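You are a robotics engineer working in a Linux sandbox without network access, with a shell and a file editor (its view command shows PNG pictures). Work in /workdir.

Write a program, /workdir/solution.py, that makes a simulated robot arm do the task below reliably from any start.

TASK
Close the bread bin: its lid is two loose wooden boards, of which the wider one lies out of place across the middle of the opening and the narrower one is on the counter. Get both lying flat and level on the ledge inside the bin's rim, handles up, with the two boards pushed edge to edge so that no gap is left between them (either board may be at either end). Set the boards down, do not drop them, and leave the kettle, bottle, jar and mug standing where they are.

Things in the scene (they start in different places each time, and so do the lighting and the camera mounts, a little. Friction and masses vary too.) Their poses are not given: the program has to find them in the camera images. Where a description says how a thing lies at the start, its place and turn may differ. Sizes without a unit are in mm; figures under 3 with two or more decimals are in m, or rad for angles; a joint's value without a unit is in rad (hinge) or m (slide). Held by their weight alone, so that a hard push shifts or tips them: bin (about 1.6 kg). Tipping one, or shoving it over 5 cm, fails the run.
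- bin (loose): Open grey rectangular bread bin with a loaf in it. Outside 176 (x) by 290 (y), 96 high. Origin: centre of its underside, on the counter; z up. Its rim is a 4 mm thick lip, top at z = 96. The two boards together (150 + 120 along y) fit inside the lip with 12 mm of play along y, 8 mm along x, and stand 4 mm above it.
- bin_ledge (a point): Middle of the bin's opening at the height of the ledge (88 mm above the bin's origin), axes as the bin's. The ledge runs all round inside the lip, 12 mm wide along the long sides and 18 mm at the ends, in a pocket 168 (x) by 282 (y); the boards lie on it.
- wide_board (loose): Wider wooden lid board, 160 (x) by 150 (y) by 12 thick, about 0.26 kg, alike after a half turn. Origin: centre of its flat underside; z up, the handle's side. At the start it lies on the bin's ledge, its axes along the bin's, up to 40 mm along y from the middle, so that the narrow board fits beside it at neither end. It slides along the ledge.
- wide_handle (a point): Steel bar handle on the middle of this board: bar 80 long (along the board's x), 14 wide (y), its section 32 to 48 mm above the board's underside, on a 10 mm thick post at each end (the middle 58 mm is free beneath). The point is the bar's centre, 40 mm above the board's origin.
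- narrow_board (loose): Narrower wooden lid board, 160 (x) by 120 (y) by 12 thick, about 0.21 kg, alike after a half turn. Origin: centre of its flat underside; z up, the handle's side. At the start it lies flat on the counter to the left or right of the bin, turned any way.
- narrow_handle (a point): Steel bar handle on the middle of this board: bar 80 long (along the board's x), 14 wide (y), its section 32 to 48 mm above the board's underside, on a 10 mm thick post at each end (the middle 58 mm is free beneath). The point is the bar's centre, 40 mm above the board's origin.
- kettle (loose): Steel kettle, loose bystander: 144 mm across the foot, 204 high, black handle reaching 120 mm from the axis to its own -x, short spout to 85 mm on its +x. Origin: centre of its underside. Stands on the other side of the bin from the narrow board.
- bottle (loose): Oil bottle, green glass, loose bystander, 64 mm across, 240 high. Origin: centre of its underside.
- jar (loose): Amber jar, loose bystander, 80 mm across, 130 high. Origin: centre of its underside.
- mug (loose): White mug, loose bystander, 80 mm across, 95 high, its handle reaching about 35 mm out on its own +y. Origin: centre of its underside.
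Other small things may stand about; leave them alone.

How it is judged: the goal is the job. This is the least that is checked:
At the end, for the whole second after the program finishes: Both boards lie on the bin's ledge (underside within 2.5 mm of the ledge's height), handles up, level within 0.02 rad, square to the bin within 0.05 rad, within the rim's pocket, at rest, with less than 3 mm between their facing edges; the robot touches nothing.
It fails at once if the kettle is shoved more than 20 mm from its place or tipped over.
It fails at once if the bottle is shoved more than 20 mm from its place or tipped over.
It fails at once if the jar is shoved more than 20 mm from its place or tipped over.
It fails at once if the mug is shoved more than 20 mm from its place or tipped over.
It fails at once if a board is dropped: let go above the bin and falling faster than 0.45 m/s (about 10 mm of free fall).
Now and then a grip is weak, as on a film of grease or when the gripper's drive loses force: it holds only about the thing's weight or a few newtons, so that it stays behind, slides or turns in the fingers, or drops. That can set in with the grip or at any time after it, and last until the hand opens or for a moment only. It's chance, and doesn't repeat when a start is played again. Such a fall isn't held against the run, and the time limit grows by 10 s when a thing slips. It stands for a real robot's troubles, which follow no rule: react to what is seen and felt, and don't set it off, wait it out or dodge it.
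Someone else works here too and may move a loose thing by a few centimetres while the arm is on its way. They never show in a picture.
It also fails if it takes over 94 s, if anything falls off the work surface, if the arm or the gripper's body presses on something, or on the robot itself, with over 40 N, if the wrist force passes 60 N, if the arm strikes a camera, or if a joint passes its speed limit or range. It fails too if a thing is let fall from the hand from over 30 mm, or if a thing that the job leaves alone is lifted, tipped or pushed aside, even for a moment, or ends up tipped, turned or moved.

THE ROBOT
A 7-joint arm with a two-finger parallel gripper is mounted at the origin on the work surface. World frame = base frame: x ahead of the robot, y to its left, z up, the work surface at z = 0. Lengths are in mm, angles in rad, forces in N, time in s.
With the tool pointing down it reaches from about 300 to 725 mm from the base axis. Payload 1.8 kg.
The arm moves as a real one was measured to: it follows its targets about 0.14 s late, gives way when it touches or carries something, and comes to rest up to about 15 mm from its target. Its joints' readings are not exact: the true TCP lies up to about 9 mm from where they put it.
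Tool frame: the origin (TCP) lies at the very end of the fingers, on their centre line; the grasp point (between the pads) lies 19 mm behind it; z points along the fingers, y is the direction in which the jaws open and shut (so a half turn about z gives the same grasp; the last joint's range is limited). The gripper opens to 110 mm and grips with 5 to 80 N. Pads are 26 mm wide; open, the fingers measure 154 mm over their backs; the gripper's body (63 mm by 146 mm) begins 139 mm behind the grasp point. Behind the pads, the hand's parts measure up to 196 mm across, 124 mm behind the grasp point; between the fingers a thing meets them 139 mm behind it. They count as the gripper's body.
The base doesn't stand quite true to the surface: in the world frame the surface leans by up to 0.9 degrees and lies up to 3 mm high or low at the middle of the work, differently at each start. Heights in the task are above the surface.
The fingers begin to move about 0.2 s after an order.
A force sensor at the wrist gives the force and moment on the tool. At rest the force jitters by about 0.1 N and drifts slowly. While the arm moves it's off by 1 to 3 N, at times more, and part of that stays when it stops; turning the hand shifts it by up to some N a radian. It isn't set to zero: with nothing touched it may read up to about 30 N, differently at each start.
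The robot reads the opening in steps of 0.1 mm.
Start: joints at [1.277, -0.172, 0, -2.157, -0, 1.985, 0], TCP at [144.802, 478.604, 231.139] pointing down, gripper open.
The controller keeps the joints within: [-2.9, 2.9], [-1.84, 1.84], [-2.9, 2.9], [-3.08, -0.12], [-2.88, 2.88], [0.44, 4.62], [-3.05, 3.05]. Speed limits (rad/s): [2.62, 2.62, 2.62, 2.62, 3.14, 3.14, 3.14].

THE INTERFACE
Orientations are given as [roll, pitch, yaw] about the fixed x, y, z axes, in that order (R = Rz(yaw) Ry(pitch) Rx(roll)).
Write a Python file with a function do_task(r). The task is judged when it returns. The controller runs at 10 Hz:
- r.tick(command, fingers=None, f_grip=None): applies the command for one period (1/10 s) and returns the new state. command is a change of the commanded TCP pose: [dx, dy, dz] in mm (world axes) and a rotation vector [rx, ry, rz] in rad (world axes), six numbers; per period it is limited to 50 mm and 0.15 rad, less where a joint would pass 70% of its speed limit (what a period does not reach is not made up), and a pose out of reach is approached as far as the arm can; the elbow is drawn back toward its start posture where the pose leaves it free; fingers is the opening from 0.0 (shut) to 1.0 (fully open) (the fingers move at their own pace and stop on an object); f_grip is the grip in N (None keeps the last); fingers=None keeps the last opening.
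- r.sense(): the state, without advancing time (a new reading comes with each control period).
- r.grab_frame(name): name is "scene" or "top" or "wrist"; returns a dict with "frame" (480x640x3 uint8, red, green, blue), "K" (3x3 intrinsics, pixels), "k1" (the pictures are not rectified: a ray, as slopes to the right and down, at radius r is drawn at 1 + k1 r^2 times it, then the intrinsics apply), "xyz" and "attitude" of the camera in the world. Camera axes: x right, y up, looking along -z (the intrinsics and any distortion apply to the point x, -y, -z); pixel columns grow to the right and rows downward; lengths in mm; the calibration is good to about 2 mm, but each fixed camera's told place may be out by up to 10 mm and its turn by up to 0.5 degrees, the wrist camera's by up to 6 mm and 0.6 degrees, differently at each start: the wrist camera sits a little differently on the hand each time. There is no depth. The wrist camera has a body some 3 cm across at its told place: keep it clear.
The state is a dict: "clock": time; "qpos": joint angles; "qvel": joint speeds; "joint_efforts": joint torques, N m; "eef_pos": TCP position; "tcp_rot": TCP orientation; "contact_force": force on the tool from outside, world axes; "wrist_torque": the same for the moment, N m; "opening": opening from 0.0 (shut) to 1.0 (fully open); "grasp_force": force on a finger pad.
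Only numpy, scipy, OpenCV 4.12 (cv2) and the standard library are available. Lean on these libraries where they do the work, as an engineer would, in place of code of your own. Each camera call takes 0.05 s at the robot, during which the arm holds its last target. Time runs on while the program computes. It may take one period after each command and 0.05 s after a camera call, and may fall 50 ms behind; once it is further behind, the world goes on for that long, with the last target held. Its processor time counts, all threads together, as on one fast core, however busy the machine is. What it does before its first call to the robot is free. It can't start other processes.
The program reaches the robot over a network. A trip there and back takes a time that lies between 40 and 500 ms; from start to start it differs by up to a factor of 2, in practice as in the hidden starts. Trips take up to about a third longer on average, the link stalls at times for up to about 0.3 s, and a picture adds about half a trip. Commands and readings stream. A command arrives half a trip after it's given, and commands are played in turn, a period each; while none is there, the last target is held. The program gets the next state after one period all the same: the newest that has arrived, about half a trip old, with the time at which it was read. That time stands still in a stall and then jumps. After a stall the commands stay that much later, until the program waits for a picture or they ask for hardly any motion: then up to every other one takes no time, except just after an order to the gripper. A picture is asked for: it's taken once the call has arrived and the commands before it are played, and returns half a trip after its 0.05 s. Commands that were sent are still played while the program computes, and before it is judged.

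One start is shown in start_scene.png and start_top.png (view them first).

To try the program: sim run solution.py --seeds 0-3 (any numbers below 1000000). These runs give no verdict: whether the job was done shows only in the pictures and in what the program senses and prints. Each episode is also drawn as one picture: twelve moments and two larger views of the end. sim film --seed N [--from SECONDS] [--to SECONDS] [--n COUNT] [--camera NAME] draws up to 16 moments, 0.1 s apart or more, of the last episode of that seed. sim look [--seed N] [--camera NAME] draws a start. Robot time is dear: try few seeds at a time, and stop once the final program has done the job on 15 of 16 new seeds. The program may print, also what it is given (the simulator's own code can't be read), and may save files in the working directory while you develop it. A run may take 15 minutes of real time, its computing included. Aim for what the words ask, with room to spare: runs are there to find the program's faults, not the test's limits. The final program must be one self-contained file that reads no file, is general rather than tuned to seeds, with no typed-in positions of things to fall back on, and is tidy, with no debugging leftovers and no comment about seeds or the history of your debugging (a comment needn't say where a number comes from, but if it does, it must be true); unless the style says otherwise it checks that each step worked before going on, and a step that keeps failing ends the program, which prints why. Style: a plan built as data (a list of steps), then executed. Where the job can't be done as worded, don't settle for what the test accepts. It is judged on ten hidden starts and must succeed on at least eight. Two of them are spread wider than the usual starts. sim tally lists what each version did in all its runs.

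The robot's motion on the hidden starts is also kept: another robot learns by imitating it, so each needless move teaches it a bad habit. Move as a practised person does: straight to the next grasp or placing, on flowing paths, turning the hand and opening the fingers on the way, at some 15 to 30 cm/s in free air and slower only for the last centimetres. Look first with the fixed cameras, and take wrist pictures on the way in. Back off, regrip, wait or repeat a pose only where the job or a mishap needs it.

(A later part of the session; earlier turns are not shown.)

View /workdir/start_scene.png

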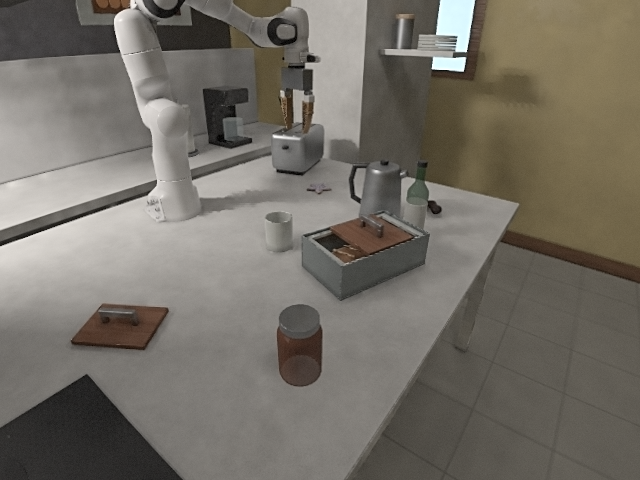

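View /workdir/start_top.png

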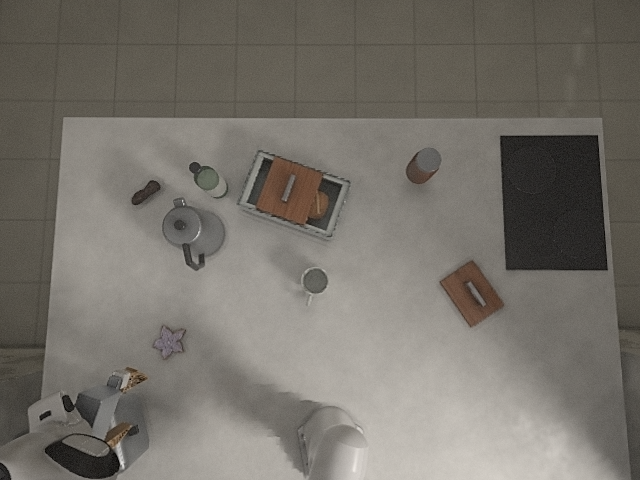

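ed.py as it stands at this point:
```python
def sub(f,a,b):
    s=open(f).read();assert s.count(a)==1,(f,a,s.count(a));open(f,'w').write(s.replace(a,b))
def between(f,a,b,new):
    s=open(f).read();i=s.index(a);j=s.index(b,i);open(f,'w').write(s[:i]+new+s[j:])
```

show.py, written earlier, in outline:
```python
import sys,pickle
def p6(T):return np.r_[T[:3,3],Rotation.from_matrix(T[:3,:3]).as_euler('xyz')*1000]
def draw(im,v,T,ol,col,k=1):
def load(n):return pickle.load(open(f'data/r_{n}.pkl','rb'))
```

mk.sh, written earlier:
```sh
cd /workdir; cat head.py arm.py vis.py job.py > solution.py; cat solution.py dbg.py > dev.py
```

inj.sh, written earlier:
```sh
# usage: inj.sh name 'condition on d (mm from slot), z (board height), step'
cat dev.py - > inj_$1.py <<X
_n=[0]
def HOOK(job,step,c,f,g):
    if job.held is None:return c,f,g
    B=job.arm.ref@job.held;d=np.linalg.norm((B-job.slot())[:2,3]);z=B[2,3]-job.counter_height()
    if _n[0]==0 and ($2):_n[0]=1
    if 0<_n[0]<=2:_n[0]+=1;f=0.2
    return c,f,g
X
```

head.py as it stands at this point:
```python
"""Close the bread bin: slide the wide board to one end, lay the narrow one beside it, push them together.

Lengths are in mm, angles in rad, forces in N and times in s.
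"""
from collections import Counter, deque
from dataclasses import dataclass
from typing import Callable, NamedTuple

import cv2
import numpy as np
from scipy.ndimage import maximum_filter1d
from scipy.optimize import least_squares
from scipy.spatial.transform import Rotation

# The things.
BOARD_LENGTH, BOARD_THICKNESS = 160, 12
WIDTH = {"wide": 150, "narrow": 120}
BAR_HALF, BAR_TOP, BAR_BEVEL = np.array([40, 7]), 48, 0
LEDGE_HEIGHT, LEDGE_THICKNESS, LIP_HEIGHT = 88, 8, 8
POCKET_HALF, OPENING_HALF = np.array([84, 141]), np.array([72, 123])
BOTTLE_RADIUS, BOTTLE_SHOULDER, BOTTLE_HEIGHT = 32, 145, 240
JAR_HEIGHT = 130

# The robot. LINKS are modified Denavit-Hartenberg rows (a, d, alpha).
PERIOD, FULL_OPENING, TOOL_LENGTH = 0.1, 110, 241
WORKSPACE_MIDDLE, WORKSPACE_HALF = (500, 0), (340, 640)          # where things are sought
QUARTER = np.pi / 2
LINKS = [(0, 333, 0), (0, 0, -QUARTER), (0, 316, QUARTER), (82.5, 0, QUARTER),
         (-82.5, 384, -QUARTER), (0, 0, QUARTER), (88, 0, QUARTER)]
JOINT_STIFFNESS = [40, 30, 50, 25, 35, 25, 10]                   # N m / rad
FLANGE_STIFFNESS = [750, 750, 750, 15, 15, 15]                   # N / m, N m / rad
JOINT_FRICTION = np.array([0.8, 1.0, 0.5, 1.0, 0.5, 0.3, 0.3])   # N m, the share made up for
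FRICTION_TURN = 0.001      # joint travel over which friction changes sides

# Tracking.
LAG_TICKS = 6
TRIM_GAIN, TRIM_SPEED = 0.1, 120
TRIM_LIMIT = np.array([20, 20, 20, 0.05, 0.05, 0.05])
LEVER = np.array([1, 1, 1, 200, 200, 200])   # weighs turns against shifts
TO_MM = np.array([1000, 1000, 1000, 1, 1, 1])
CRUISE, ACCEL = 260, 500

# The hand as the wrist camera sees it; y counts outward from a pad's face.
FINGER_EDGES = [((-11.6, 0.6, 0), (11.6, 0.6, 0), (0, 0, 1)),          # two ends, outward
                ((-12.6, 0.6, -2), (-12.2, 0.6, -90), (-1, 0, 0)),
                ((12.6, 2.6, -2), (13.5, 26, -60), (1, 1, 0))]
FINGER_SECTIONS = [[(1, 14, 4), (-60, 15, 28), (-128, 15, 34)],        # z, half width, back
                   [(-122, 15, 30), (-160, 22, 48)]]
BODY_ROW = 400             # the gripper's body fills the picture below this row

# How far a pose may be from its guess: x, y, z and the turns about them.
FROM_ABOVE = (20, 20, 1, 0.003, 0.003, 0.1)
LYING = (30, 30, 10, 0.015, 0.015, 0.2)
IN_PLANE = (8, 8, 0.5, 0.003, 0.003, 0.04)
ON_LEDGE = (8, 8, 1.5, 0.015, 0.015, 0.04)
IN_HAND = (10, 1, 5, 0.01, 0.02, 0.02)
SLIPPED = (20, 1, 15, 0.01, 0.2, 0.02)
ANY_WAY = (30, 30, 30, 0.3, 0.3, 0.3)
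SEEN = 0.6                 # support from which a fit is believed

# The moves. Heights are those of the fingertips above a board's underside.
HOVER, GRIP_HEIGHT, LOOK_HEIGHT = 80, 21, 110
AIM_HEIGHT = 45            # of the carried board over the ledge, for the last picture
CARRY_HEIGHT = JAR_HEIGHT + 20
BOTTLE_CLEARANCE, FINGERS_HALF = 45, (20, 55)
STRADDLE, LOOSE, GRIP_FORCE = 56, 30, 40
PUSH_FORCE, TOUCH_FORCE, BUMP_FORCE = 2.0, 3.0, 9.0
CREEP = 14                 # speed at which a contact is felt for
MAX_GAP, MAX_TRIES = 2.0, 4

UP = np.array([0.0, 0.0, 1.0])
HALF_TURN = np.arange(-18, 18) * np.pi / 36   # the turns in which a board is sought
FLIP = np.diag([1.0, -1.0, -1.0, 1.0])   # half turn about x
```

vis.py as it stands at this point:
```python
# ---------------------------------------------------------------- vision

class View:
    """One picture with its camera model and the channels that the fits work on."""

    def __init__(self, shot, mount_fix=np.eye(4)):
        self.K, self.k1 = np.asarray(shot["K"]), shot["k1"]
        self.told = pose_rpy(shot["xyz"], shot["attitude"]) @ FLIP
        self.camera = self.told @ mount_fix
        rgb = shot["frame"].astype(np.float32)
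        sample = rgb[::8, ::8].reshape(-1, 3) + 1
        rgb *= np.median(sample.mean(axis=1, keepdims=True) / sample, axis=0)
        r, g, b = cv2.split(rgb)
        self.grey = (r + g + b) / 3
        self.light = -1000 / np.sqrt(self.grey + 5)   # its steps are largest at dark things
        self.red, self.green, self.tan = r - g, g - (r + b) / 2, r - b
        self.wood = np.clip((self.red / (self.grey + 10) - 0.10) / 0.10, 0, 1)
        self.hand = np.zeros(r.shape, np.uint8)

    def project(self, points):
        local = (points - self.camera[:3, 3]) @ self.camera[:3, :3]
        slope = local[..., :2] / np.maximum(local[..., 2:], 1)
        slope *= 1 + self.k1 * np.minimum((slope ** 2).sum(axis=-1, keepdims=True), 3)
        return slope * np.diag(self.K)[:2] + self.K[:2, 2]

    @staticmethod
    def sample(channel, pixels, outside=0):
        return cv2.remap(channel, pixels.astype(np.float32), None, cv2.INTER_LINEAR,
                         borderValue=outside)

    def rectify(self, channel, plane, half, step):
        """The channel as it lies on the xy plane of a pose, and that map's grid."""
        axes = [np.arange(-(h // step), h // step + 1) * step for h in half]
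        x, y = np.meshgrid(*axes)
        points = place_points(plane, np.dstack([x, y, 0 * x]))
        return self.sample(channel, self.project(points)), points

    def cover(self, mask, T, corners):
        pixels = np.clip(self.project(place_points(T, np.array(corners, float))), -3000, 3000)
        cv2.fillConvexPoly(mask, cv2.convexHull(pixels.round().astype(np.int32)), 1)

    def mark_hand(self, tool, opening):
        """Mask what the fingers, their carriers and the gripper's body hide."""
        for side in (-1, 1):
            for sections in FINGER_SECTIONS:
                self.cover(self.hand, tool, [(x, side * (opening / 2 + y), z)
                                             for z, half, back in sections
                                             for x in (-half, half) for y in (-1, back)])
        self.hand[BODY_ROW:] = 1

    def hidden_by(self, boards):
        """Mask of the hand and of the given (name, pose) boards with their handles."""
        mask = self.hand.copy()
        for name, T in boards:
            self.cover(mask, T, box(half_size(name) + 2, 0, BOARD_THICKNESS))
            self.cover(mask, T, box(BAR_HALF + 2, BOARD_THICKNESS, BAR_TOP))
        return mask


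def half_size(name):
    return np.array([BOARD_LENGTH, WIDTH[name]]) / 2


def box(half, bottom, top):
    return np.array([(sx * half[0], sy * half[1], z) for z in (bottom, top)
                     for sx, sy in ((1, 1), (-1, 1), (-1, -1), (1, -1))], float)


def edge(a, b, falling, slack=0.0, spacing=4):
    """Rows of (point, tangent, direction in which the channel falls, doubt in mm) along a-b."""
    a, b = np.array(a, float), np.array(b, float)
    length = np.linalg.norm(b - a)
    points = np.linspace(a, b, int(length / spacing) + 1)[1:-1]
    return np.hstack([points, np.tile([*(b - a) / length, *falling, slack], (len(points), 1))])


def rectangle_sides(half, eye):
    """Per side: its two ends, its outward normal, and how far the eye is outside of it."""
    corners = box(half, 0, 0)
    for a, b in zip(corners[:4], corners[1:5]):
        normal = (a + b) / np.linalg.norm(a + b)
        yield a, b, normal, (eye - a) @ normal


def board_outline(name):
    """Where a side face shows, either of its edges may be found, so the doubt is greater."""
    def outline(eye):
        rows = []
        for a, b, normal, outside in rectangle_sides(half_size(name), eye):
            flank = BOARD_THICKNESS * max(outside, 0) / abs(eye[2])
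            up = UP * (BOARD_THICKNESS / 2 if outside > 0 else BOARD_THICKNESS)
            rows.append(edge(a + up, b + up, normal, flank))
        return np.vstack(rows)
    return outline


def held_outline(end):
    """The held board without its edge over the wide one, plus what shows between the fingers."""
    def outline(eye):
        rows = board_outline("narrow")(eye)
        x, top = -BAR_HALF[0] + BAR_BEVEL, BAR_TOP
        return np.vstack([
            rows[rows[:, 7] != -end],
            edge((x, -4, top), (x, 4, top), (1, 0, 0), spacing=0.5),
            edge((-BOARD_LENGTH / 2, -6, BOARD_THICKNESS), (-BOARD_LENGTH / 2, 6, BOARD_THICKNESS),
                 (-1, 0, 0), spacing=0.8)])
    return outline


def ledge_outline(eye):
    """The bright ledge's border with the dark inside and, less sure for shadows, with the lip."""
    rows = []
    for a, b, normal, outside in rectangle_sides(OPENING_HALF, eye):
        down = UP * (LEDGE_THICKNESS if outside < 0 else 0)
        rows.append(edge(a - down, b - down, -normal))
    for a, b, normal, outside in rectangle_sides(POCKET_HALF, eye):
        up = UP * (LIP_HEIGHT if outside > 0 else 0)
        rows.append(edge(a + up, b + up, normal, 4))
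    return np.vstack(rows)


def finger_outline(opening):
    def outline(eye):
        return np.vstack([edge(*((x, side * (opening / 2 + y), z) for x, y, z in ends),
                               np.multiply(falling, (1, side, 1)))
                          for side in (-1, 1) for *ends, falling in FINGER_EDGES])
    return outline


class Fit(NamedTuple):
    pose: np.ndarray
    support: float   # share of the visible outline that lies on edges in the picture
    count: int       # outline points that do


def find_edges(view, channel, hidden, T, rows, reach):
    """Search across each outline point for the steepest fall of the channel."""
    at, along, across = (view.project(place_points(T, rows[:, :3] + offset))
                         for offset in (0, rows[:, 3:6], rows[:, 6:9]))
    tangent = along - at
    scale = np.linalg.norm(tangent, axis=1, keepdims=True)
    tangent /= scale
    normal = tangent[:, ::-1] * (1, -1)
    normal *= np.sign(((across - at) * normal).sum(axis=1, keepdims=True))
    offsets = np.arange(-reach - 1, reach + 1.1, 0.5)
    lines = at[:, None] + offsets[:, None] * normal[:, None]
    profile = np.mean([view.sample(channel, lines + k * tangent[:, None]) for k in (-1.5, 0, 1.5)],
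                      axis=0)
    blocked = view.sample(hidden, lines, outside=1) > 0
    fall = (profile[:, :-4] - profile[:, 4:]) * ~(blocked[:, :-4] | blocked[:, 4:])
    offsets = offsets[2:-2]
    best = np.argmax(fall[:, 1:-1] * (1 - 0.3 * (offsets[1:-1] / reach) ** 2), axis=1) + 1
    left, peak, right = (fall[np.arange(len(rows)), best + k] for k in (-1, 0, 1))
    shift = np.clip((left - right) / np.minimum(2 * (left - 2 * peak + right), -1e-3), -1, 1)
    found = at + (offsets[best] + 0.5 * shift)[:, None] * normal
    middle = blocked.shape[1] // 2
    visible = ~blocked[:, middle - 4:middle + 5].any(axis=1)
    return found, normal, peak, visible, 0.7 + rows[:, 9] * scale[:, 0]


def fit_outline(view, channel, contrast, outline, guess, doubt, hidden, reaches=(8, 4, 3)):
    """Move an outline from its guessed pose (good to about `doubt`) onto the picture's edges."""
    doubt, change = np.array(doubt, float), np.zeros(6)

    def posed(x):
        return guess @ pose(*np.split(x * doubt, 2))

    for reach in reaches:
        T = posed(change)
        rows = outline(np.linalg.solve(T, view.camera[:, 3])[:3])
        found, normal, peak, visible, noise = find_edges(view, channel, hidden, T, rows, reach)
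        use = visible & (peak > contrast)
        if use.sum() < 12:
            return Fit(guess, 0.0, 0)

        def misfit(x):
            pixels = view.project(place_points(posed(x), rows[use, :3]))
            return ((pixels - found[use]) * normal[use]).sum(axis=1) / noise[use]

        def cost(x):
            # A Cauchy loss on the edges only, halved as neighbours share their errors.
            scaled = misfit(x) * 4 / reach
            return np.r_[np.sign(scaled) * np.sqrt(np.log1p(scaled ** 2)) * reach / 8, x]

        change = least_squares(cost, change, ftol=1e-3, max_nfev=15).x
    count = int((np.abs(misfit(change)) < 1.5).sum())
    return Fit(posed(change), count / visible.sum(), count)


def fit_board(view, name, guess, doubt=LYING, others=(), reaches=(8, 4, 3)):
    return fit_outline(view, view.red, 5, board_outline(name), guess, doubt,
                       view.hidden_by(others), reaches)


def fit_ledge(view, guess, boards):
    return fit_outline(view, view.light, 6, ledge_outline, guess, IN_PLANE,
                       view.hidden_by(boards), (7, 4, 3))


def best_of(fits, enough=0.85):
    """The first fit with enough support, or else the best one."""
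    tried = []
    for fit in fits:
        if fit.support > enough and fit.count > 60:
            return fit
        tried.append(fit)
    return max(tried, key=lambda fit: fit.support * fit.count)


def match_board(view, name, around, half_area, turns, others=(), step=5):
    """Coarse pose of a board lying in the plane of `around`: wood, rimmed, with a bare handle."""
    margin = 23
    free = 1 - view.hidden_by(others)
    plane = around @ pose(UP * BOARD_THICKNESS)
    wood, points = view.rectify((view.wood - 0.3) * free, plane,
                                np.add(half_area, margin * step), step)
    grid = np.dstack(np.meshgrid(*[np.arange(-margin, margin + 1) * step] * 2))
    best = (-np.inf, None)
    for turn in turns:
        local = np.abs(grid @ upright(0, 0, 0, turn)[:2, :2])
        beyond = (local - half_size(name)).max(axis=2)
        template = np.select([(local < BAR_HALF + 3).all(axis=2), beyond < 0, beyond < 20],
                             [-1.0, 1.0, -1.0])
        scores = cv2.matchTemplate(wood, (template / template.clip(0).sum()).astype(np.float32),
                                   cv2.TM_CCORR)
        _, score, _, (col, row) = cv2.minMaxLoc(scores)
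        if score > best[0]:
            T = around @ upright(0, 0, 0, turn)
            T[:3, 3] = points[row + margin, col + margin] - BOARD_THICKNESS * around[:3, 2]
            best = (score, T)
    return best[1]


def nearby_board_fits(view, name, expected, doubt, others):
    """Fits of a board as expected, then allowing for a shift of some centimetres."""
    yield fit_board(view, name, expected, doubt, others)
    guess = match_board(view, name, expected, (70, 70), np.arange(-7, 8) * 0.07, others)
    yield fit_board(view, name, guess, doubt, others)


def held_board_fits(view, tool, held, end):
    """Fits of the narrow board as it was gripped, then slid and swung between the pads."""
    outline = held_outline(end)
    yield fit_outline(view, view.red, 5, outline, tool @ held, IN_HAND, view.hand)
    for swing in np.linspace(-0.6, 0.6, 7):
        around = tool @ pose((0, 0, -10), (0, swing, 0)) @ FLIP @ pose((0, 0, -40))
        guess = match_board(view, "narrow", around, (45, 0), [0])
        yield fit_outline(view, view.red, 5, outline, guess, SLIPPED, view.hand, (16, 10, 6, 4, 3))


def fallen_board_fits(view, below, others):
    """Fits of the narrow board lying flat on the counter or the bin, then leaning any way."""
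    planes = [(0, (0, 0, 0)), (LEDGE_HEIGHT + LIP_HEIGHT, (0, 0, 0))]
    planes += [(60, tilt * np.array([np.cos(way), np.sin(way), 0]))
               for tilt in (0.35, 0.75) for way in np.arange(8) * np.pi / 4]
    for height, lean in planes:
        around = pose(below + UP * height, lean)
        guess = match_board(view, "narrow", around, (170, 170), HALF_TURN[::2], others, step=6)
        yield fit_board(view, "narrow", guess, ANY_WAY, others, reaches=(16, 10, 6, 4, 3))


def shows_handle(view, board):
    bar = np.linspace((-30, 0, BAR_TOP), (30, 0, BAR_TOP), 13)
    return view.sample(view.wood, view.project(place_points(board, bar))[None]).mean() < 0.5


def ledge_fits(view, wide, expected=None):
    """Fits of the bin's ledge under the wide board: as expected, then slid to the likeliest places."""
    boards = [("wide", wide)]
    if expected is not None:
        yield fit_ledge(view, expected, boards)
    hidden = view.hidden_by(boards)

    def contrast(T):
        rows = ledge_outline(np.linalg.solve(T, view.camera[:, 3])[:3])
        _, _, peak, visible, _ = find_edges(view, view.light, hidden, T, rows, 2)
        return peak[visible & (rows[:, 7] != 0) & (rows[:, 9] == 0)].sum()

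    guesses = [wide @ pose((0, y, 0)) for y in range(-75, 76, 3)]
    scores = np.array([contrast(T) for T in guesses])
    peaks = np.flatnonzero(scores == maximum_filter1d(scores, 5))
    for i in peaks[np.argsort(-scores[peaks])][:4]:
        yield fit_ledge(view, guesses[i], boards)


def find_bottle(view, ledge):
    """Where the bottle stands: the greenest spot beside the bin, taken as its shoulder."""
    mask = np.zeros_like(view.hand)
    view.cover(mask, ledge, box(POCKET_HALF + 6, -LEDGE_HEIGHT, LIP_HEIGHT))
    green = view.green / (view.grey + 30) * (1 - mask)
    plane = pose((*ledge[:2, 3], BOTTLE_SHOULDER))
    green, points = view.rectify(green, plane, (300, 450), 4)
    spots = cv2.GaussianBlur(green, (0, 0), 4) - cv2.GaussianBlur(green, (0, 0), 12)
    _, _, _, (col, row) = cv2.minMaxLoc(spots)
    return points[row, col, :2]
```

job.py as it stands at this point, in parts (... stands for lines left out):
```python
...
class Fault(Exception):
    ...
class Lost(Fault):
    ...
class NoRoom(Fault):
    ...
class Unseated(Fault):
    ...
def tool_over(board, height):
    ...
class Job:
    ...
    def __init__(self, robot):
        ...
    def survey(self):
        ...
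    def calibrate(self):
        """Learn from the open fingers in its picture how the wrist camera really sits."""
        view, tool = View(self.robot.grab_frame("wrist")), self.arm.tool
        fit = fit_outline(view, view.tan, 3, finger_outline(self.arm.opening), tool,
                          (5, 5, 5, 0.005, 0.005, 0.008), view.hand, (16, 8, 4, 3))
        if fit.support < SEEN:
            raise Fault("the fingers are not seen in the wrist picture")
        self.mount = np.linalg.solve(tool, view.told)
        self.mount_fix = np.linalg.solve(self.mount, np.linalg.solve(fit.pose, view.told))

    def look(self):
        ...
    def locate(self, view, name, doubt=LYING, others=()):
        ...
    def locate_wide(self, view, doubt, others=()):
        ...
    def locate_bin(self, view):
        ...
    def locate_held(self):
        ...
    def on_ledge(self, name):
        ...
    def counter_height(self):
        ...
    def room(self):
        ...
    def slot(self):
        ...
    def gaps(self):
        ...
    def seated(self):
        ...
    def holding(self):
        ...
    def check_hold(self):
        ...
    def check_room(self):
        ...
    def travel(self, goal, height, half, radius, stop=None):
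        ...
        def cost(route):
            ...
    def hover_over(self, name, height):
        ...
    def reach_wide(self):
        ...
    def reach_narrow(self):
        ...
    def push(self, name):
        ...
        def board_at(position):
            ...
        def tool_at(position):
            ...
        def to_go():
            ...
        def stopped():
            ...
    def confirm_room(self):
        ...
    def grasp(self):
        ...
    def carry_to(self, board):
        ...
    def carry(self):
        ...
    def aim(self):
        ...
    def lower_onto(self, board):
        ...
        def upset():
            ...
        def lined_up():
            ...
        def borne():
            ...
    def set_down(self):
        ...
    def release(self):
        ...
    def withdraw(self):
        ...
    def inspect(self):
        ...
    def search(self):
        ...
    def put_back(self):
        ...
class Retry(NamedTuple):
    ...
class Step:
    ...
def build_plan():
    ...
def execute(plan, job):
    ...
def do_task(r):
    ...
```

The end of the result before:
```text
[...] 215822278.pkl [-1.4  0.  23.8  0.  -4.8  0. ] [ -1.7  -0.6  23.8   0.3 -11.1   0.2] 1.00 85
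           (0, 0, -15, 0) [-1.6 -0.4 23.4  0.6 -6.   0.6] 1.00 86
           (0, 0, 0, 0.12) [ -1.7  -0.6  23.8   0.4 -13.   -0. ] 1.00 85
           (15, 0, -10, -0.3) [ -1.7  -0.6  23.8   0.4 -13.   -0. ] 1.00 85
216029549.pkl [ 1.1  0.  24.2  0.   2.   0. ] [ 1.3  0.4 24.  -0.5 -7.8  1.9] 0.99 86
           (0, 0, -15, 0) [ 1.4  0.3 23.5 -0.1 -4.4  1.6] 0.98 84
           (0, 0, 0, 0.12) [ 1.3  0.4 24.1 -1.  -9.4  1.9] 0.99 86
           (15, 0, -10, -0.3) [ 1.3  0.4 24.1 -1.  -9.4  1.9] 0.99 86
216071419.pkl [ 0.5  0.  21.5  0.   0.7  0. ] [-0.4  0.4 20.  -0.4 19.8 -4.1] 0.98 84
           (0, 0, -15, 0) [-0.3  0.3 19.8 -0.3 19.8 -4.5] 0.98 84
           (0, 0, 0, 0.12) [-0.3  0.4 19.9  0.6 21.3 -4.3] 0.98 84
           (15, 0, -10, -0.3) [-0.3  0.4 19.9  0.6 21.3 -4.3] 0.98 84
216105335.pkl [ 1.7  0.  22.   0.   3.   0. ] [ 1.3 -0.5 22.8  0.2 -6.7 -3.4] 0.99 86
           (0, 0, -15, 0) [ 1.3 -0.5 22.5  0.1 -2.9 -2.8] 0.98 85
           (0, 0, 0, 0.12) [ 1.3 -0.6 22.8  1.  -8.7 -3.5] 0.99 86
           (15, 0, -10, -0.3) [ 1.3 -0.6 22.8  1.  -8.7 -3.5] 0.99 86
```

```bash
cd /workdir; python3 - <<'E'
from ed import *
sub('head.py','BAR_HALF, BAR_TOP, BAR_BEVEL = np.array([40, 7]), 48, 0','BAR_HALF, BAR_TOP = np.array([40, 7]), 48')
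between('vis.py','        x, top = -BAR','    return outline\n\n\ndef ledge','''        bar, board, top = -BAR_HALF[0], -BOARD_LENGTH / 2, BOARD_THICKNESS
        return np.vstack([rows[rows[:, 7] != -end],
                          edge((bar, -4, BAR_TOP), (bar, 4, BAR_TOP), (1, 0, 0), spacing=0.5),
                          edge((board, -6, top), (board, 6, top), (-1, 0, 0), spacing=0.8)])
''')
E
sh mk.sh; sh inj.sh a "step.startswith('carry') and d<190"; sh inj.sh b "step.startswith('carry') and d<150"
cat dev.py - > inj_c.py <<'E'
_g=Job.grasp;_once=[0]
def g2(j):
    _g(j)
    if not _once[0]:
        _once[0]=1;M=j.ledge@upright(22,-20*j.end,0,.08)@np.linalg.inv(j.ledge);j.ledge=M@j.ledge;j.boards['wide']=M@j.boards['wide']
Job.grasp=g2
E
cat dev.py - > inj_d.py <<'E'
_p=Job.push;_c=Job.confirm_room;_once=[0]
def p2(j,n):
    if _once[0]:return _p(j,n)
    L=j.ledge;j.ledge=L@pose((0,30*j.end,0));_p(j,n);j.ledge=L
def c2(j):
    if _once[0]:return _c(j)
    _once[0]=1;j.locate_bin(j.look()[0]);j.boards['wide']=j.ledge@pose((j.on_ledge('wide')[0,3],-66*j.end,0))
Job.push=p2;Job.confirm_room=c2
E
sim run inj_a.py --seeds 11;sim run inj_b.py --seeds 12; sim run inj_c.py --seeds 13;  sim run inj_d.py --seeds 14
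```

```text
seed 11: ran (30.1 s, 0.24 s of it while the program computed)
  peaks (forces smoothed over 0.04 s; joint_speed as a share of its limit): {'wrist_N': 3.41, 'joint_speed': 0.36}
  printed:
    0.0 survey the cou L [ 692.2  -67.9   87.9    0.     0.2 -326.4] W [-3.4 34.1  0.1 -7.1] N [-352.2  366.4  -88.1   -0.2    0.1 1763.6]
    5.2 to wide board  L [ 707.2  -65.7   91.5    1.3  -13.2 -331.1] W [-1.5 35.2  0.3 -4.3] N [-368.6  357.7  -87.2   13.2   -1.2 1768.3]
    8.0 check the room L [ 707.4  -64.6   92.6   -2.   -15.5 -329.2] W [  1.8 -66.8   0.1   1.5] N [-367.9  357.5  -86.3   14.7   -4.9 1766.4]
    11.6 to narrow boar L [ 707.4  -64.6   92.6   -2.   -15.5 -329.2] W [  1.8 -66.8   0.1   1.5] N [ -356.4   371.2   -87.7   -12.5    15.2 -1378.9]
    16.1 s, carry it over the bin: the narrow board slipped from the fingers
    19.4 to narrow boar L [ 707.4  -64.6   92.6   -2.   -15.5 -329.2] W [  1.8 -66.8   0.1   1.5] N [-189.8  138.8  -89.6   -2.7   -3.7   78.4]
    23.5 aim at the fre L [ 707.4  -64.1   92.6   -2.3  -15.2 -332.8] W [  1.8 -66.8   0.1   1.5] N [  3.3  72.7  37.8 -10.2   5.1  11.1]
    25.5 set it down    L [ 707.4  -64.1   92.6   -2.3  -15.2 -332.8] W [  1.8 -66.8   0.1   1.5] N [-0.5 75.  -1.1  4.  -0.4  1.3]
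    28.6 inspect the li L [ 707.3  -64.5   92.6   -2.3  -15.5 -330.6] W [  1.8 -66.8   0.1   1.5] N [ 2.  67.8 -0.2  3.3 -0.5  2. ]
       gaps [-0.4 -0.3]
    The bread bin is closed after 28.6 s.
    data/r_216227247.pkl
seed 11 drawn, picture: /workdir/pics/film_22_11.png
1 run
seed 12: ran (21.17 s, 0.36 s of it while the program computed)
  peaks (forces smoothed over 0.04 s; joint_speed as a share of its limit): {'wrist_N': 3.28, 'joint_speed': 0.23}
  printed:
    0.0 survey the cou L [ 569.7  -45.8   88.     0.1    0.1 -228.3] W [ -0.9 -21.7   0.1  -6.7] N [ -10.3  312.   -88.2   -0.2   -0.1 -181.9]
    4.9 to wide board  L [ 574.7  -48.4   95.8   -2.8  -10.5 -224.1] W [  0.  -22.6  -0.2  -4.4] N [ -15.3  313.8  -94.9    0.7   10.8 -186.1]
    7.1 check the room L [ 575.3  -49.1   95.9    0.3  -13.8 -216.9] W [  0.2 -67.1   0.   -7.4] N [ -14.2  314.2  -95.9   -3.    13.6 -193.4]
    9.9 to narrow boar L [ 575.3  -49.1   95.9    0.3  -13.8 -216.9] W [  0.2 -67.1   0.   -7.4] N [ -10.9  314.6  -90.4    1.1    1.5 -187.7]
    13.1 s, carry it over the bin: the narrow board slipped from the fingers
    15.8 s, reach for the narrow board: the narrow board is not seen lying handle up
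    17.1 s, reach for the narrow board: the narrow board is not seen lying handle up
    18.4 s, reach for the narrow board: the narrow board is not seen lying handle up
    19.8 s, reach for the narrow board: the narrow board is not seen lying handle up
    Giving up: 'reach for the narrow board' failed 4 times.
    data/r_216260720.pkl
seed 12 drawn, picture: /workdir/pics/film_23_12.png
1 run
seed 13: ran (20.98 s, 0.47 s of it while the program computed)
  peaks (forces smoothed over 0.04 s; joint_speed as a share of its limit): {'wrist_N': 3.26, 'joint_speed': 0.31}; upsets: ['narrow_board was moved 32 mm at 9.9 s']
  printed:
    0.0 survey the cou L [ 709.2   21.1   88.1   -0.    -0.1 -168.5] W [ -1.8  35.9   0.  -11.1] N [-127.6  305.1  -88.     0.1   -0.1 1522. ]
    5.2 to wide board  L [ 704.9   19.1   95.3    3.8   -3.8 -161.5] W [-0.9 35.5 -0.4 -8.6] N [-121.9  308.3  -96.     3.6    3.9 1515. ]
    8.2 check the room L [ 705.1   19.2   94.2    3.2  -10.  -160.6] W [ -3.8 -67.4   0.1  -1.4] N [-122.4  308.3  -93.9    9.8    3.7 1514.1]
    11.5 to narrow boar L [ 705.1   19.2   94.2    3.2  -10.  -160.6] W [ -3.8 -67.4   0.1  -1.4] N [-140.   275.9  -87.2   10.    -7.  1517.4]
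    17.0 aim at the fre L [723.7  -4.   94.4   2.4 -10.2 -80.6] W [ -3.8 -67.4   0.1  -1.4] N [  1.6  66.4  43.3 -11.1   0.4 -29.5]
    17.0 s, aim at the free end: the wide board is not where it was
    17.9 aim at the fre L [723.7  -4.   94.4   2.4 -10.2 -80.6] W [ -3.8 -67.4   0.1  -1.4] N [  4.2  72.2  46.1   2.3   0.4 -35.2]
    17.9 s, aim at the free end: the wide board is not where it was
    18.7 aim at the fre L [723.7  -4.   94.4   2.4 -10.2 -80.6] W [ -3.8 -67.4   0.1  -1.4] N [  4.3  74.9  44.7   5.7   1.4 -30.4]
    18.7 s, aim at the free end: the wide board is not where it was
    19.5 aim at the fre L [723.7  -4.   94.4   2.4 -10.2 -80.6] W [ -3.8 -67.4   0.1  -1.4] N [  4.7  74.3  43.3  -2.5  -2.  -20.7]
    19.5 s, aim at the free end: the wide board is not where it was
    Giving up: 'aim at the free end' failed 4 times.
    data/r_216293826.pkl
seed 13 drawn, picture: /workdir/pics/film_24_13.png
1 run
seed 14: ran (19.8 s, 0.49 s of it while the program computed)
  peaks (forces smoothed over 0.04 s; joint_speed as a share of its limit): {'wrist_N': 3.12, 'joint_speed': 0.24}
  printed:
    0.0 survey the cou L [563.4 -79.6  88.1   0.2   0.1 257.1] W [0.8 4.  0.1 7.1] N [  30.   506.9  -88.3   -0.2   -0.2 -475.3]
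    4.9 to wide board  L [570.6 -85.1  95.4  -1.4  -6.  255.8] W [ 1.2  3.8 -0.1  6. ] N [  23.2  514.2  -94.9   -1.5    5.9 -473.9]
    7.2 check the room L [570.8 -86.3  96.    2.3 -14.  261.1] W [  0.8 -66.    0.   -0. ] N [  25.3  514.9  -97.7   -8.5   11.3 -479.3]
    10.7 to narrow boar L [570.8 -86.3  96.    2.3 -14.  261.1] W [  0.8 -66.    0.   -0. ] N [  33.1  512.2  -95.2   -5.2    6.5 -479.1]
    15.9 aim at the fre L [570.8 -86.3  96.    2.3 -14.  261.1] W [  0.8 -66.    0.   -0. ] N [-5.  75.1 45.1 -0.2 -1.3  3.2]
    15.9 s, aim at the free end: the wide board is not where it was
    16.8 aim at the fre L [570.8 -86.3  96.    2.3 -14.  261.1] W [  0.8 -66.    0.   -0. ] N [-4.4 76.  44.7  0.9  1.6  4.8]
    16.8 s, aim at the free end: the wide board is not where it was
    17.6 aim at the fre L [570.8 -86.3  96.    2.3 -14.  261.1] W [  0.8 -66.    0.   -0. ] N [-2.8 75.8 45.2  1.   0.6  6.4]
    17.6 s, aim at the free end: the wide board is not where it was
    18.3 aim at the fre L [570.8 -86.3  96.    2.3 -14.  261.1] W [  0.8 -66.    0.   -0. ] N [-1.7 76.  45.3  1.2  1.9  4.9]
    18.3 s, aim at the free end: the wide board is not where it was
    Giving up: 'aim at the free end' failed 4 times.
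    data/r_216324735.pkl
seed 14 drawn, picture: /workdir/pics/film_25_14.png
1 run
```

```bash
cd /workdir; cat > t6.py <<'E'
from show import *
o=[]
for n,ix in(('216260720',(5,6)),('216293826',(5,8)),('216324735',(3,5))):
    L,F=load(n)
    for i in ix:o.append(F[i]['shot']['frame'][:,:,::-1])
cv2.imwrite('m.png',grid(o))
E
python3 t6.py
```

View /workdir/m.png

View /workdir/pics/film_23_12.png

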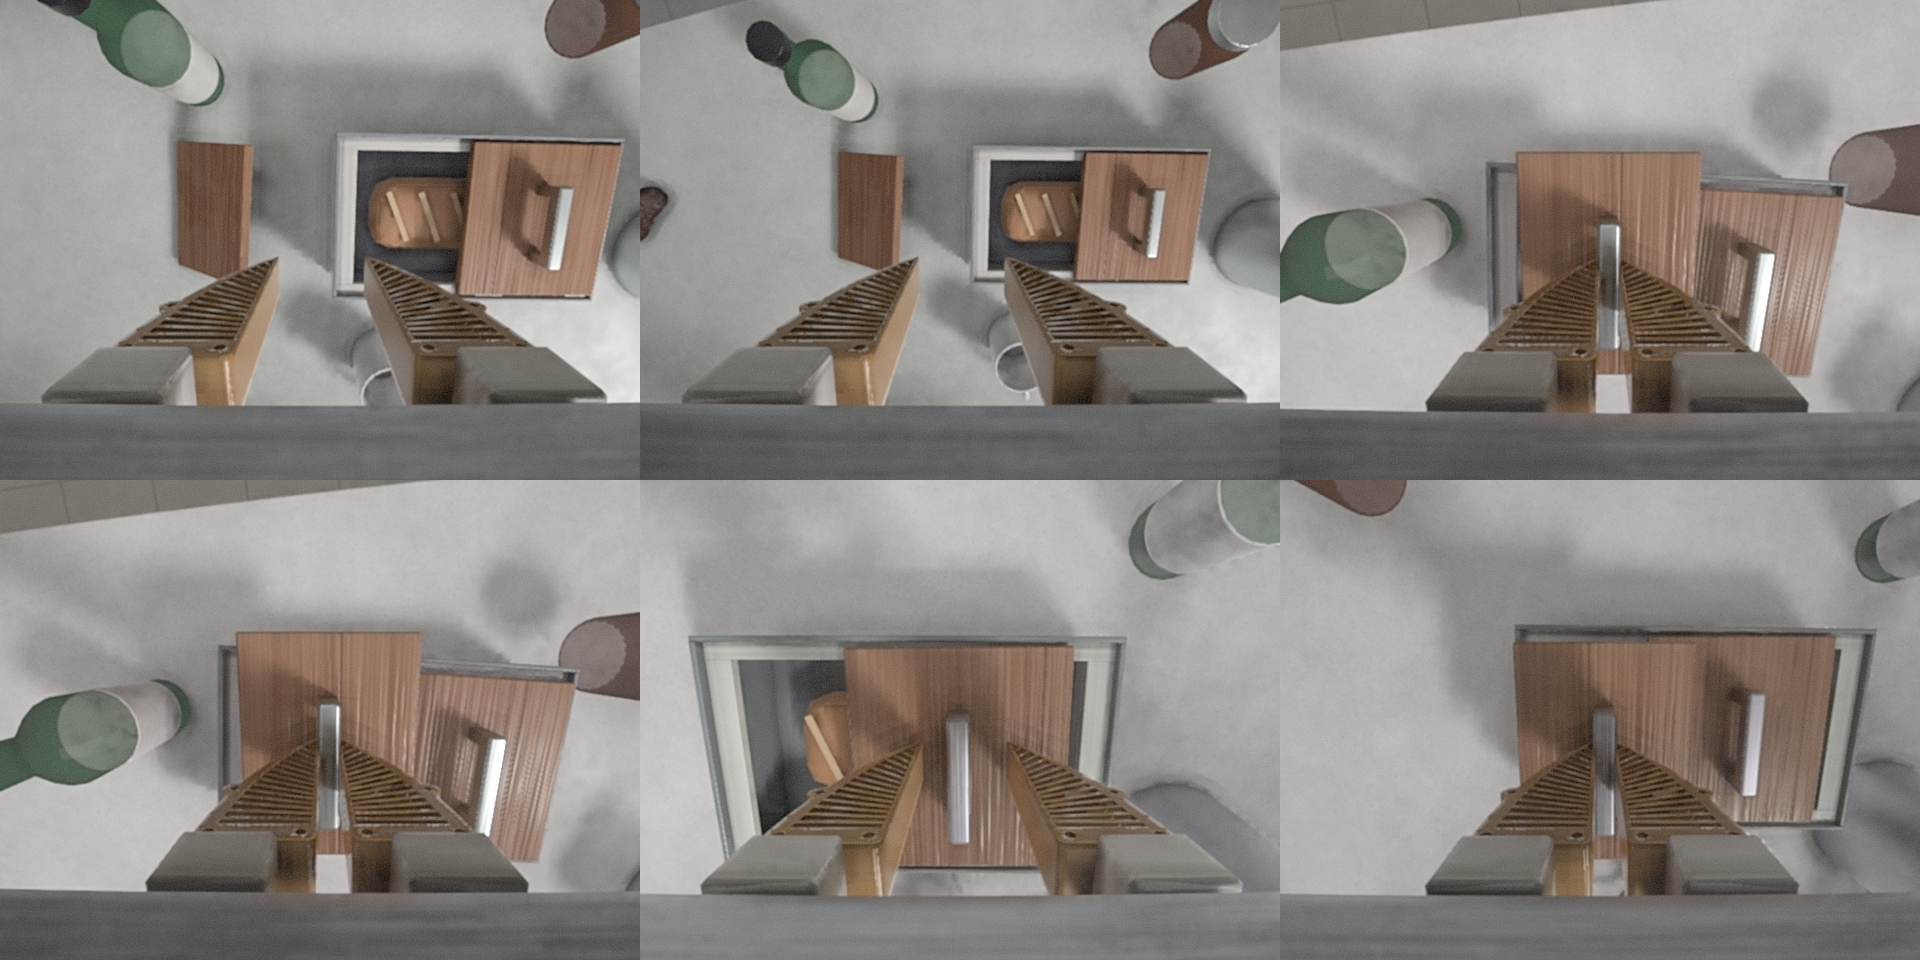

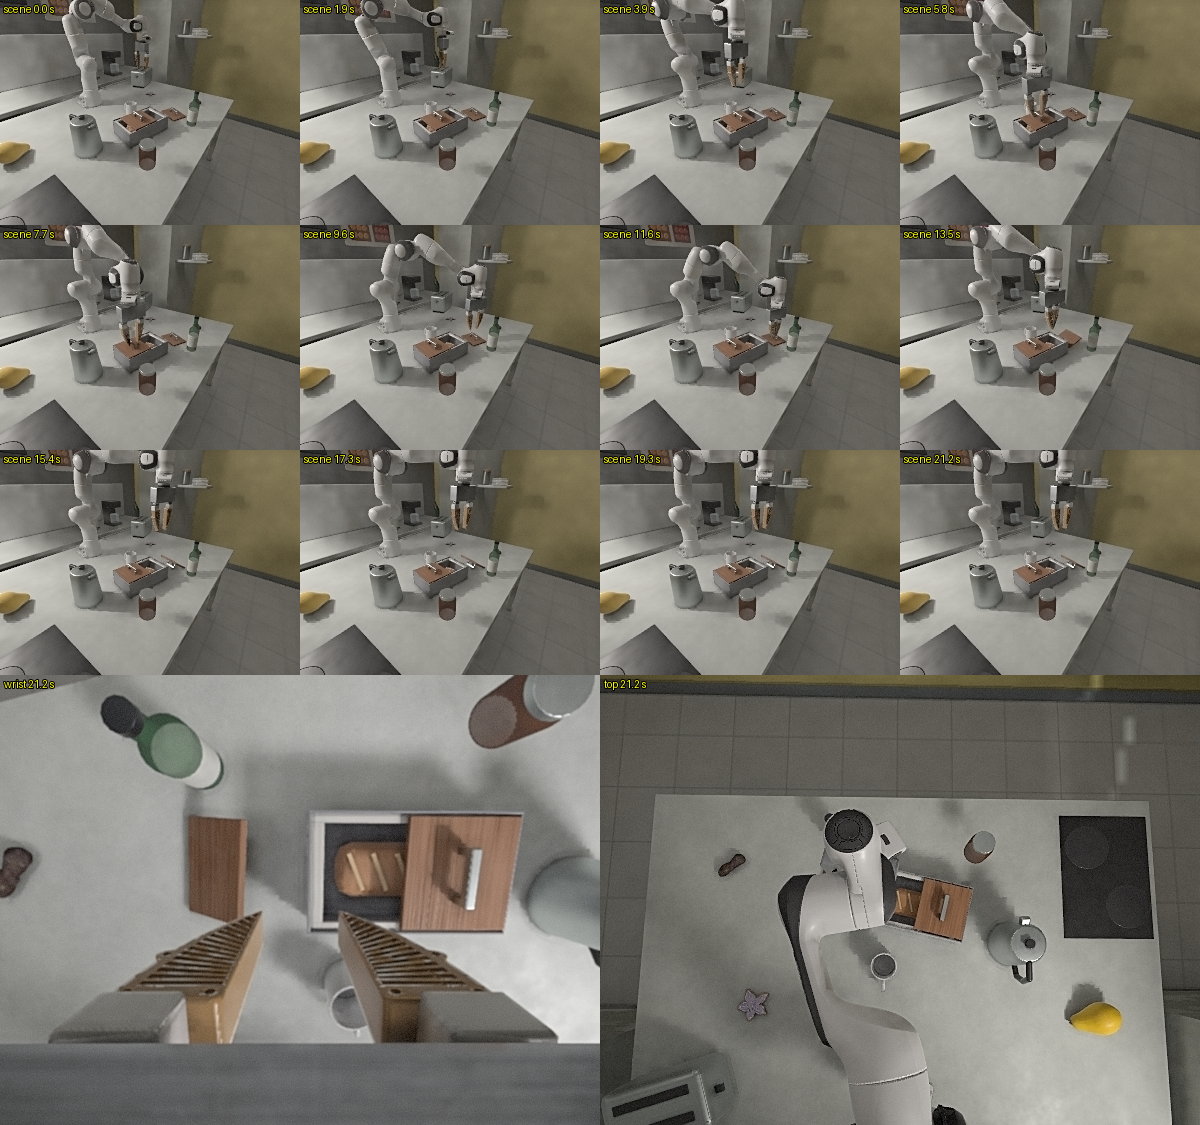

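```bash
cd /workdir; cat > t7.py <<'E'
from show import *
import glob
o=[]
for f in sorted(glob.glob('data/r_*')):
  L,F=pickle.load(open(f,'rb'))
  for q in [q for q in F if 'aim' in q['step']][:1]:
    a=q['after'];v=View(q['shot'],a['fix']);v.mark_hand(v.told@np.linalg.inv(a['mount']),q['state']['opening']*110)
    oth=[('narrow',a['boards']['narrow'])];W=a['boards']['wide'];print(f)
    for d in ((0,0,0),(-20,25,.1),(20,-25,-.1)):
      ft=best_of(nearby_board_fits(v,'wide',W@upright(d[0],d[1],0,d[2]),IN_PLANE,oth))
      print('  ',d,p6(np.linalg.solve(W,match_board(v,'wide',W@upright(d[0],d[1],0,d[2]),(70,70),np.arange(-7,8)*.07,oth))),p6(np.linalg.solve(W,ft.pose)),'%.2f %d'%ft[1:])
E
OPENBLAS_NUM_THREADS=1 python3 t7.py | tail -32
```

```text
data/r_215813866.pkl
   (0, 0, 0) [-0. 10.  0. -0.  0. -0.] [ 0.  -0.1  0.   0.  -0.6 -0.3] 0.97 97
   (-20, 25, 0.1) [  1.4  12.1  -0.    0.    0.  -40. ] [ 0.  12.1  0.   0.1  0.1 -3.8] 0.56 59
   (20, -25, -0.1) [ -1.4  12.3   0.    0.    0.  -30. ] [ 0.  12.3  0.1  0.1  0.2 -3.3] 0.55 58
data/r_215822278.pkl
   (0, 0, 0) [-0.  0.  0.  0.  0.  0.] [-0.  -0.  -0.   0.1  0.   0.1] 0.98 96
   (-20, 25, 0.1) [-1.6 -8.3  0.   0.   0.  30. ] [-0.  -0.  -0.   0.2 -0.1  0.2] 0.98 96
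   (20, -25, -0.1) [   1.6   -8.1    0.     0.     0.  -100. ] [-0.  -0.1 -0.1  0.2  0.1 -0.6] 0.98 96
data/r_216029549.pkl
   (0, 0, 0) [ 0.  5.  0.  0.  0. -0.] [-0.   0.2 -0.2 -0.4 -1.  -0.4] 0.97 99
   (-20, 25, 0.1) [  1.4  12.1   0.    0.    0.  -40. ] [-0.  12.1 -0.2 -0.3 -0.5 -2.5] 0.53 59
   (20, -25, -0.1) [ -1.4  12.3   0.    0.    0.  -30. ] [ 0.  12.3 -0.2 -0.3 -0.5 -2.5] 0.51 58
data/r_216071419.pkl
   (0, 0, 0) [-0. 10.  0. -0.  0. -0.] [ 0.  -0.   0.   0.3  0.1  0.2] 0.97 101
   (-20, 25, 0.1) [  1.4  12.1   0.    0.    0.  -40. ] [ 0.  12.1  0.   0.2  0.  -1.4] 0.55 60
   (20, -25, -0.1) [ -1.4  12.3   0.    0.    0.  -30. ] [ 0.  12.3 -0.   0.1 -0.  -1.7] 0.54 60
data/r_216105335.pkl
   (0, 0, 0) [ 0.  0.  0.  0.  0. -0.] [-0.  -0.1 -0.1  0.1 -1.   0.3] 0.97 99
   (-20, 25, 0.1) [-1.6 -8.3  0.   0.   0.  30. ] [-0.  -0.1 -0.1  0.2 -1.   0.5] 0.97 99
   (20, -25, -0.1) [ 1.6 -8.1  0.   0.   0.  40. ] [-0.  -0.1 -0.1  0.2 -1.   0.6] 0.97 99
data/r_216227247.pkl
   (0, 0, 0) [ 0. -0.  0. -0.  0. -0.] [ 0.   0.   0.  -0.2  0.   0.2] 0.98 96
   (-20, 25, 0.1) [ -1.6  -8.3   0.    0.    0.  100. ] [-0.   0.   0.  -0.2 -0.1  0.9] 0.98 96
   (20, -25, -0.1) [ 1.6 -8.1  0.   0.   0.  40. ] [ 0.   0.   0.  -0.2  0.1  0.3] 0.98 96
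data/r_216293826.pkl
   (0, 0, 0) [-25.   5.  -0.   0.   0.   0.] [-26.9   5.1   0.   -0.   -0.  -72.6] 0.39 29
   (-20, 25, 0.1) [-28.    4.1   0.    0.    0.  -40. ] [-25.6  23.1   0.   -0.   -0.6 -75.9] 1.00 66
   (20, -25, -0.1) [ -22.3    4.4    0.     0.     0.  -100. ] [-26.9   4.7   0.    0.   -0.  -79.9] 0.39 29
data/r_216324735.pkl
   (0, 0, 0) [ 5. 15.  0.  0.  0. -0.] [ 1.2 15.  -0.   0.1 -0.1 12.3] 0.44 43
   (-20, 25, 0.1) [  5.9  17.5   0.    0.    0.  100. ] [ 1.  30.8 -0.1  0.3 -0.2 13.9] 0.79 74
   (20, -25, -0.1) [   4.1   16.8    0.     0.     0.  -100. ] [ 1.  31.  -0.1  0.2 -0.1 10.5] 0.80 75
```

```bash
cd /workdir; python3 - <<'E'
from ed import *
between('vis.py','    best = (-np.inf, None)','        scores = cv2.match','''    eye, rise = np.linalg.solve(plane, view.camera[:, 3]), BAR_TOP - BOARD_THICKNESS
    parallax = -eye[:2] * rise / (eye[2] - rise)
    best = (-np.inf, None)
    for turn in turns:
        axes = upright(0, 0, 0, turn)[:2, :2]
        beyond = (np.abs(grid @ axes) - half_size(name)).max(axis=2)
        bar = (np.abs((grid - parallax) @ axes) < BAR_HALF + 3).all(axis=2)
        template = np.select([bar, beyond < 0, beyond < 20], [-1.0, 1.0, -1.0])
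''')
sub('vis.py','    yield fit_board(view, name, guess, doubt, others)','    yield fit_board(view, name, guess, doubt, others, WIDE_SEARCH)')
sub('vis.py','view.hand, (16, 10, 6, 4, 3))','view.hand, WIDE_SEARCH)')
sub('vis.py','reaches=(16, 10, 6, 4, 3))','WIDE_SEARCH)')
sub('job.py','view.hand, (16, 8, 4, 3))','view.hand, WIDE_SEARCH)')
sub('head.py','SEEN = 0.6 ','WIDE_SEARCH = (16, 10, 6, 4, 3)   # pixels searched for edges, round by round\nSEEN = 0.6 ')
E
sh mk.sh; OPENBLAS_NUM_THREADS=1 python3 t7.py | tail -32
cat > t8.py <<'E'
from show import *
import glob
for n in ('216324735','216293826'):
    L,F=load(n);q=[q for q in F if 'aim' in q['step']][0]
    a=q['after'];v=View(q['shot'],a['fix']);v.mark_hand(v.told@np.linalg.inv(a['mount']),q['state']['opening']*110)
    W=a['boards']['wide'];ft=best_of(nearby_board_fits(v,'wide',W,IN_PLANE,[('narrow',a['boards']['narrow'])]));b=dict(a['boards'],wide=ft.pose)
    print([fit_ledge(v,T,b.items())[1:] for T in (ft.pose@np.linalg.inv(W)@a['ledge'],a['ledge'])])
E
python3 t8.py
```

```text
data/r_215813866.pkl
   (0, 0, 0) [ 0.  0.  0. -0.  0. -0.] [ 0.  -0.1  0.   0.  -0.6 -0.3] 0.97 97
   (-20, 25, 0.1) [ 2.4  2.1 -0.   0.   0.  30. ] [ 0.  -0.   0.   0.  -0.5  0.1] 0.97 97
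   (20, -25, -0.1) [ -2.4   2.4   0.    0.    0.  -30. ] [-0.  -0.   0.   0.  -0.6 -0.6] 0.97 97
data/r_215822278.pkl
   (0, 0, 0) [-0.  0.  0.  0.  0.  0.] [-0.  -0.  -0.   0.1  0.   0.1] 0.98 96
   (-20, 25, 0.1) [ -2.1  -3.4   0.    0.    0.  -40. ] [-0.  -0.  -0.   0.1  0.  -0.3] 0.98 96
   (20, -25, -0.1) [ -2.4   2.4   0.    0.    0.  -30. ] [-0.  -0.  -0.   0.1  0.  -0.1] 0.98 96
data/r_216029549.pkl
   (0, 0, 0) [ 0.  0.  0.  0.  0. -0.] [-0.   0.2 -0.2 -0.4 -1.  -0.4] 0.97 99
   (-20, 25, 0.1) [ 2.9 -2.9  0.   0.   0.  30. ] [ 0.   0.2 -0.2 -0.4 -1.  -0.2] 0.97 99
   (20, -25, -0.1) [ 2.6  1.9  0.   0.   0.  40. ] [ 0.   0.2 -0.2 -0.4 -1.  -0. ] 0.97 99
data/r_216071419.pkl
   (0, 0, 0) [ 0.  0.  0. -0.  0. -0.] [ 0.  -0.   0.   0.3  0.1  0.2] 0.97 101
   (-20, 25, 0.1) [ 2.9 -2.9  0.   0.   0.  30. ] [ 0.  -0.   0.   0.3  0.2  0.3] 0.97 101
   (20, -25, -0.1) [ -2.4   2.4   0.    0.    0.  -30. ] [-0.  -0.   0.   0.2  0.1 -0.1] 0.97 101
data/r_216105335.pkl
   (0, 0, 0) [ 0.  0.  0.  0.  0. -0.] [-0.  -0.1 -0.1  0.1 -1.   0.3] 0.97 99
   (-20, 25, 0.1) [ -2.1  -3.4   0.    0.    0.  -40. ] [-0.  -0.1 -0.1  0.2 -0.9  0. ] 0.97 99
   (20, -25, -0.1) [   2.1   -3.1    0.     0.     0.  -100. ] [-0.  -0.1 -0.1  0.2 -0.8 -0.5] 0.97 99
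data/r_216227247.pkl
   (0, 0, 0) [ 0. -0.  0. -0.  0. -0.] [ 0.   0.   0.  -0.2  0.   0.2] 0.98 96
   (-20, 25, 0.1) [-2.1 -3.4  0.   0.   0.  30. ] [ 0.   0.   0.  -0.3  0.1  0.2] 0.98 96
   (20, -25, -0.1) [  2.6   1.9   0.    0.    0.  -30. ] [-0.   0.1  0.  -0.3  0.2 -0.3] 0.96 94
data/r_216293826.pkl
   (0, 0, 0) [-25.  25.  -0.   0.   0. -70.] [-25.5  23.1   0.   -0.   -0.  -79.3] 1.00 66
   (-20, 25, 0.1) [ -24.5   19.5    0.     0.     0.  -110. ] [-25.6  23.1   0.   -0.   -0.6 -75.9] 1.00 66
   (20, -25, -0.1) [ -20.3   24.3    0.     0.     0.  -100. ] [-25.5  23.1   0.   -0.    0.1 -79.9] 1.00 66
data/r_216324735.pkl
   (0, 0, 0) [ 5. 30.  0.  0.  0. -0.] [ 0.9 31.1 -0.   0.1 -0.2 11.4] 0.81 76
   (-20, 25, 0.1) [  4.4  32.5   0.    0.    0.  -40. ] [ 0.9 31.1 -0.1  0.2 -0.3 10.8] 0.80 75
   (20, -25, -0.1) [ 0.6 32.2  0.   0.   0.  40. ] [ 1.  31.1 -0.   0.2 -0.3 11.7] 0.81 76
[(np.float64(0.3380281690140845), 24), (np.float64(0.9324324324324325), 69)]
[(np.float64(0.5735294117647058), 39), (0.0, 0)]
```

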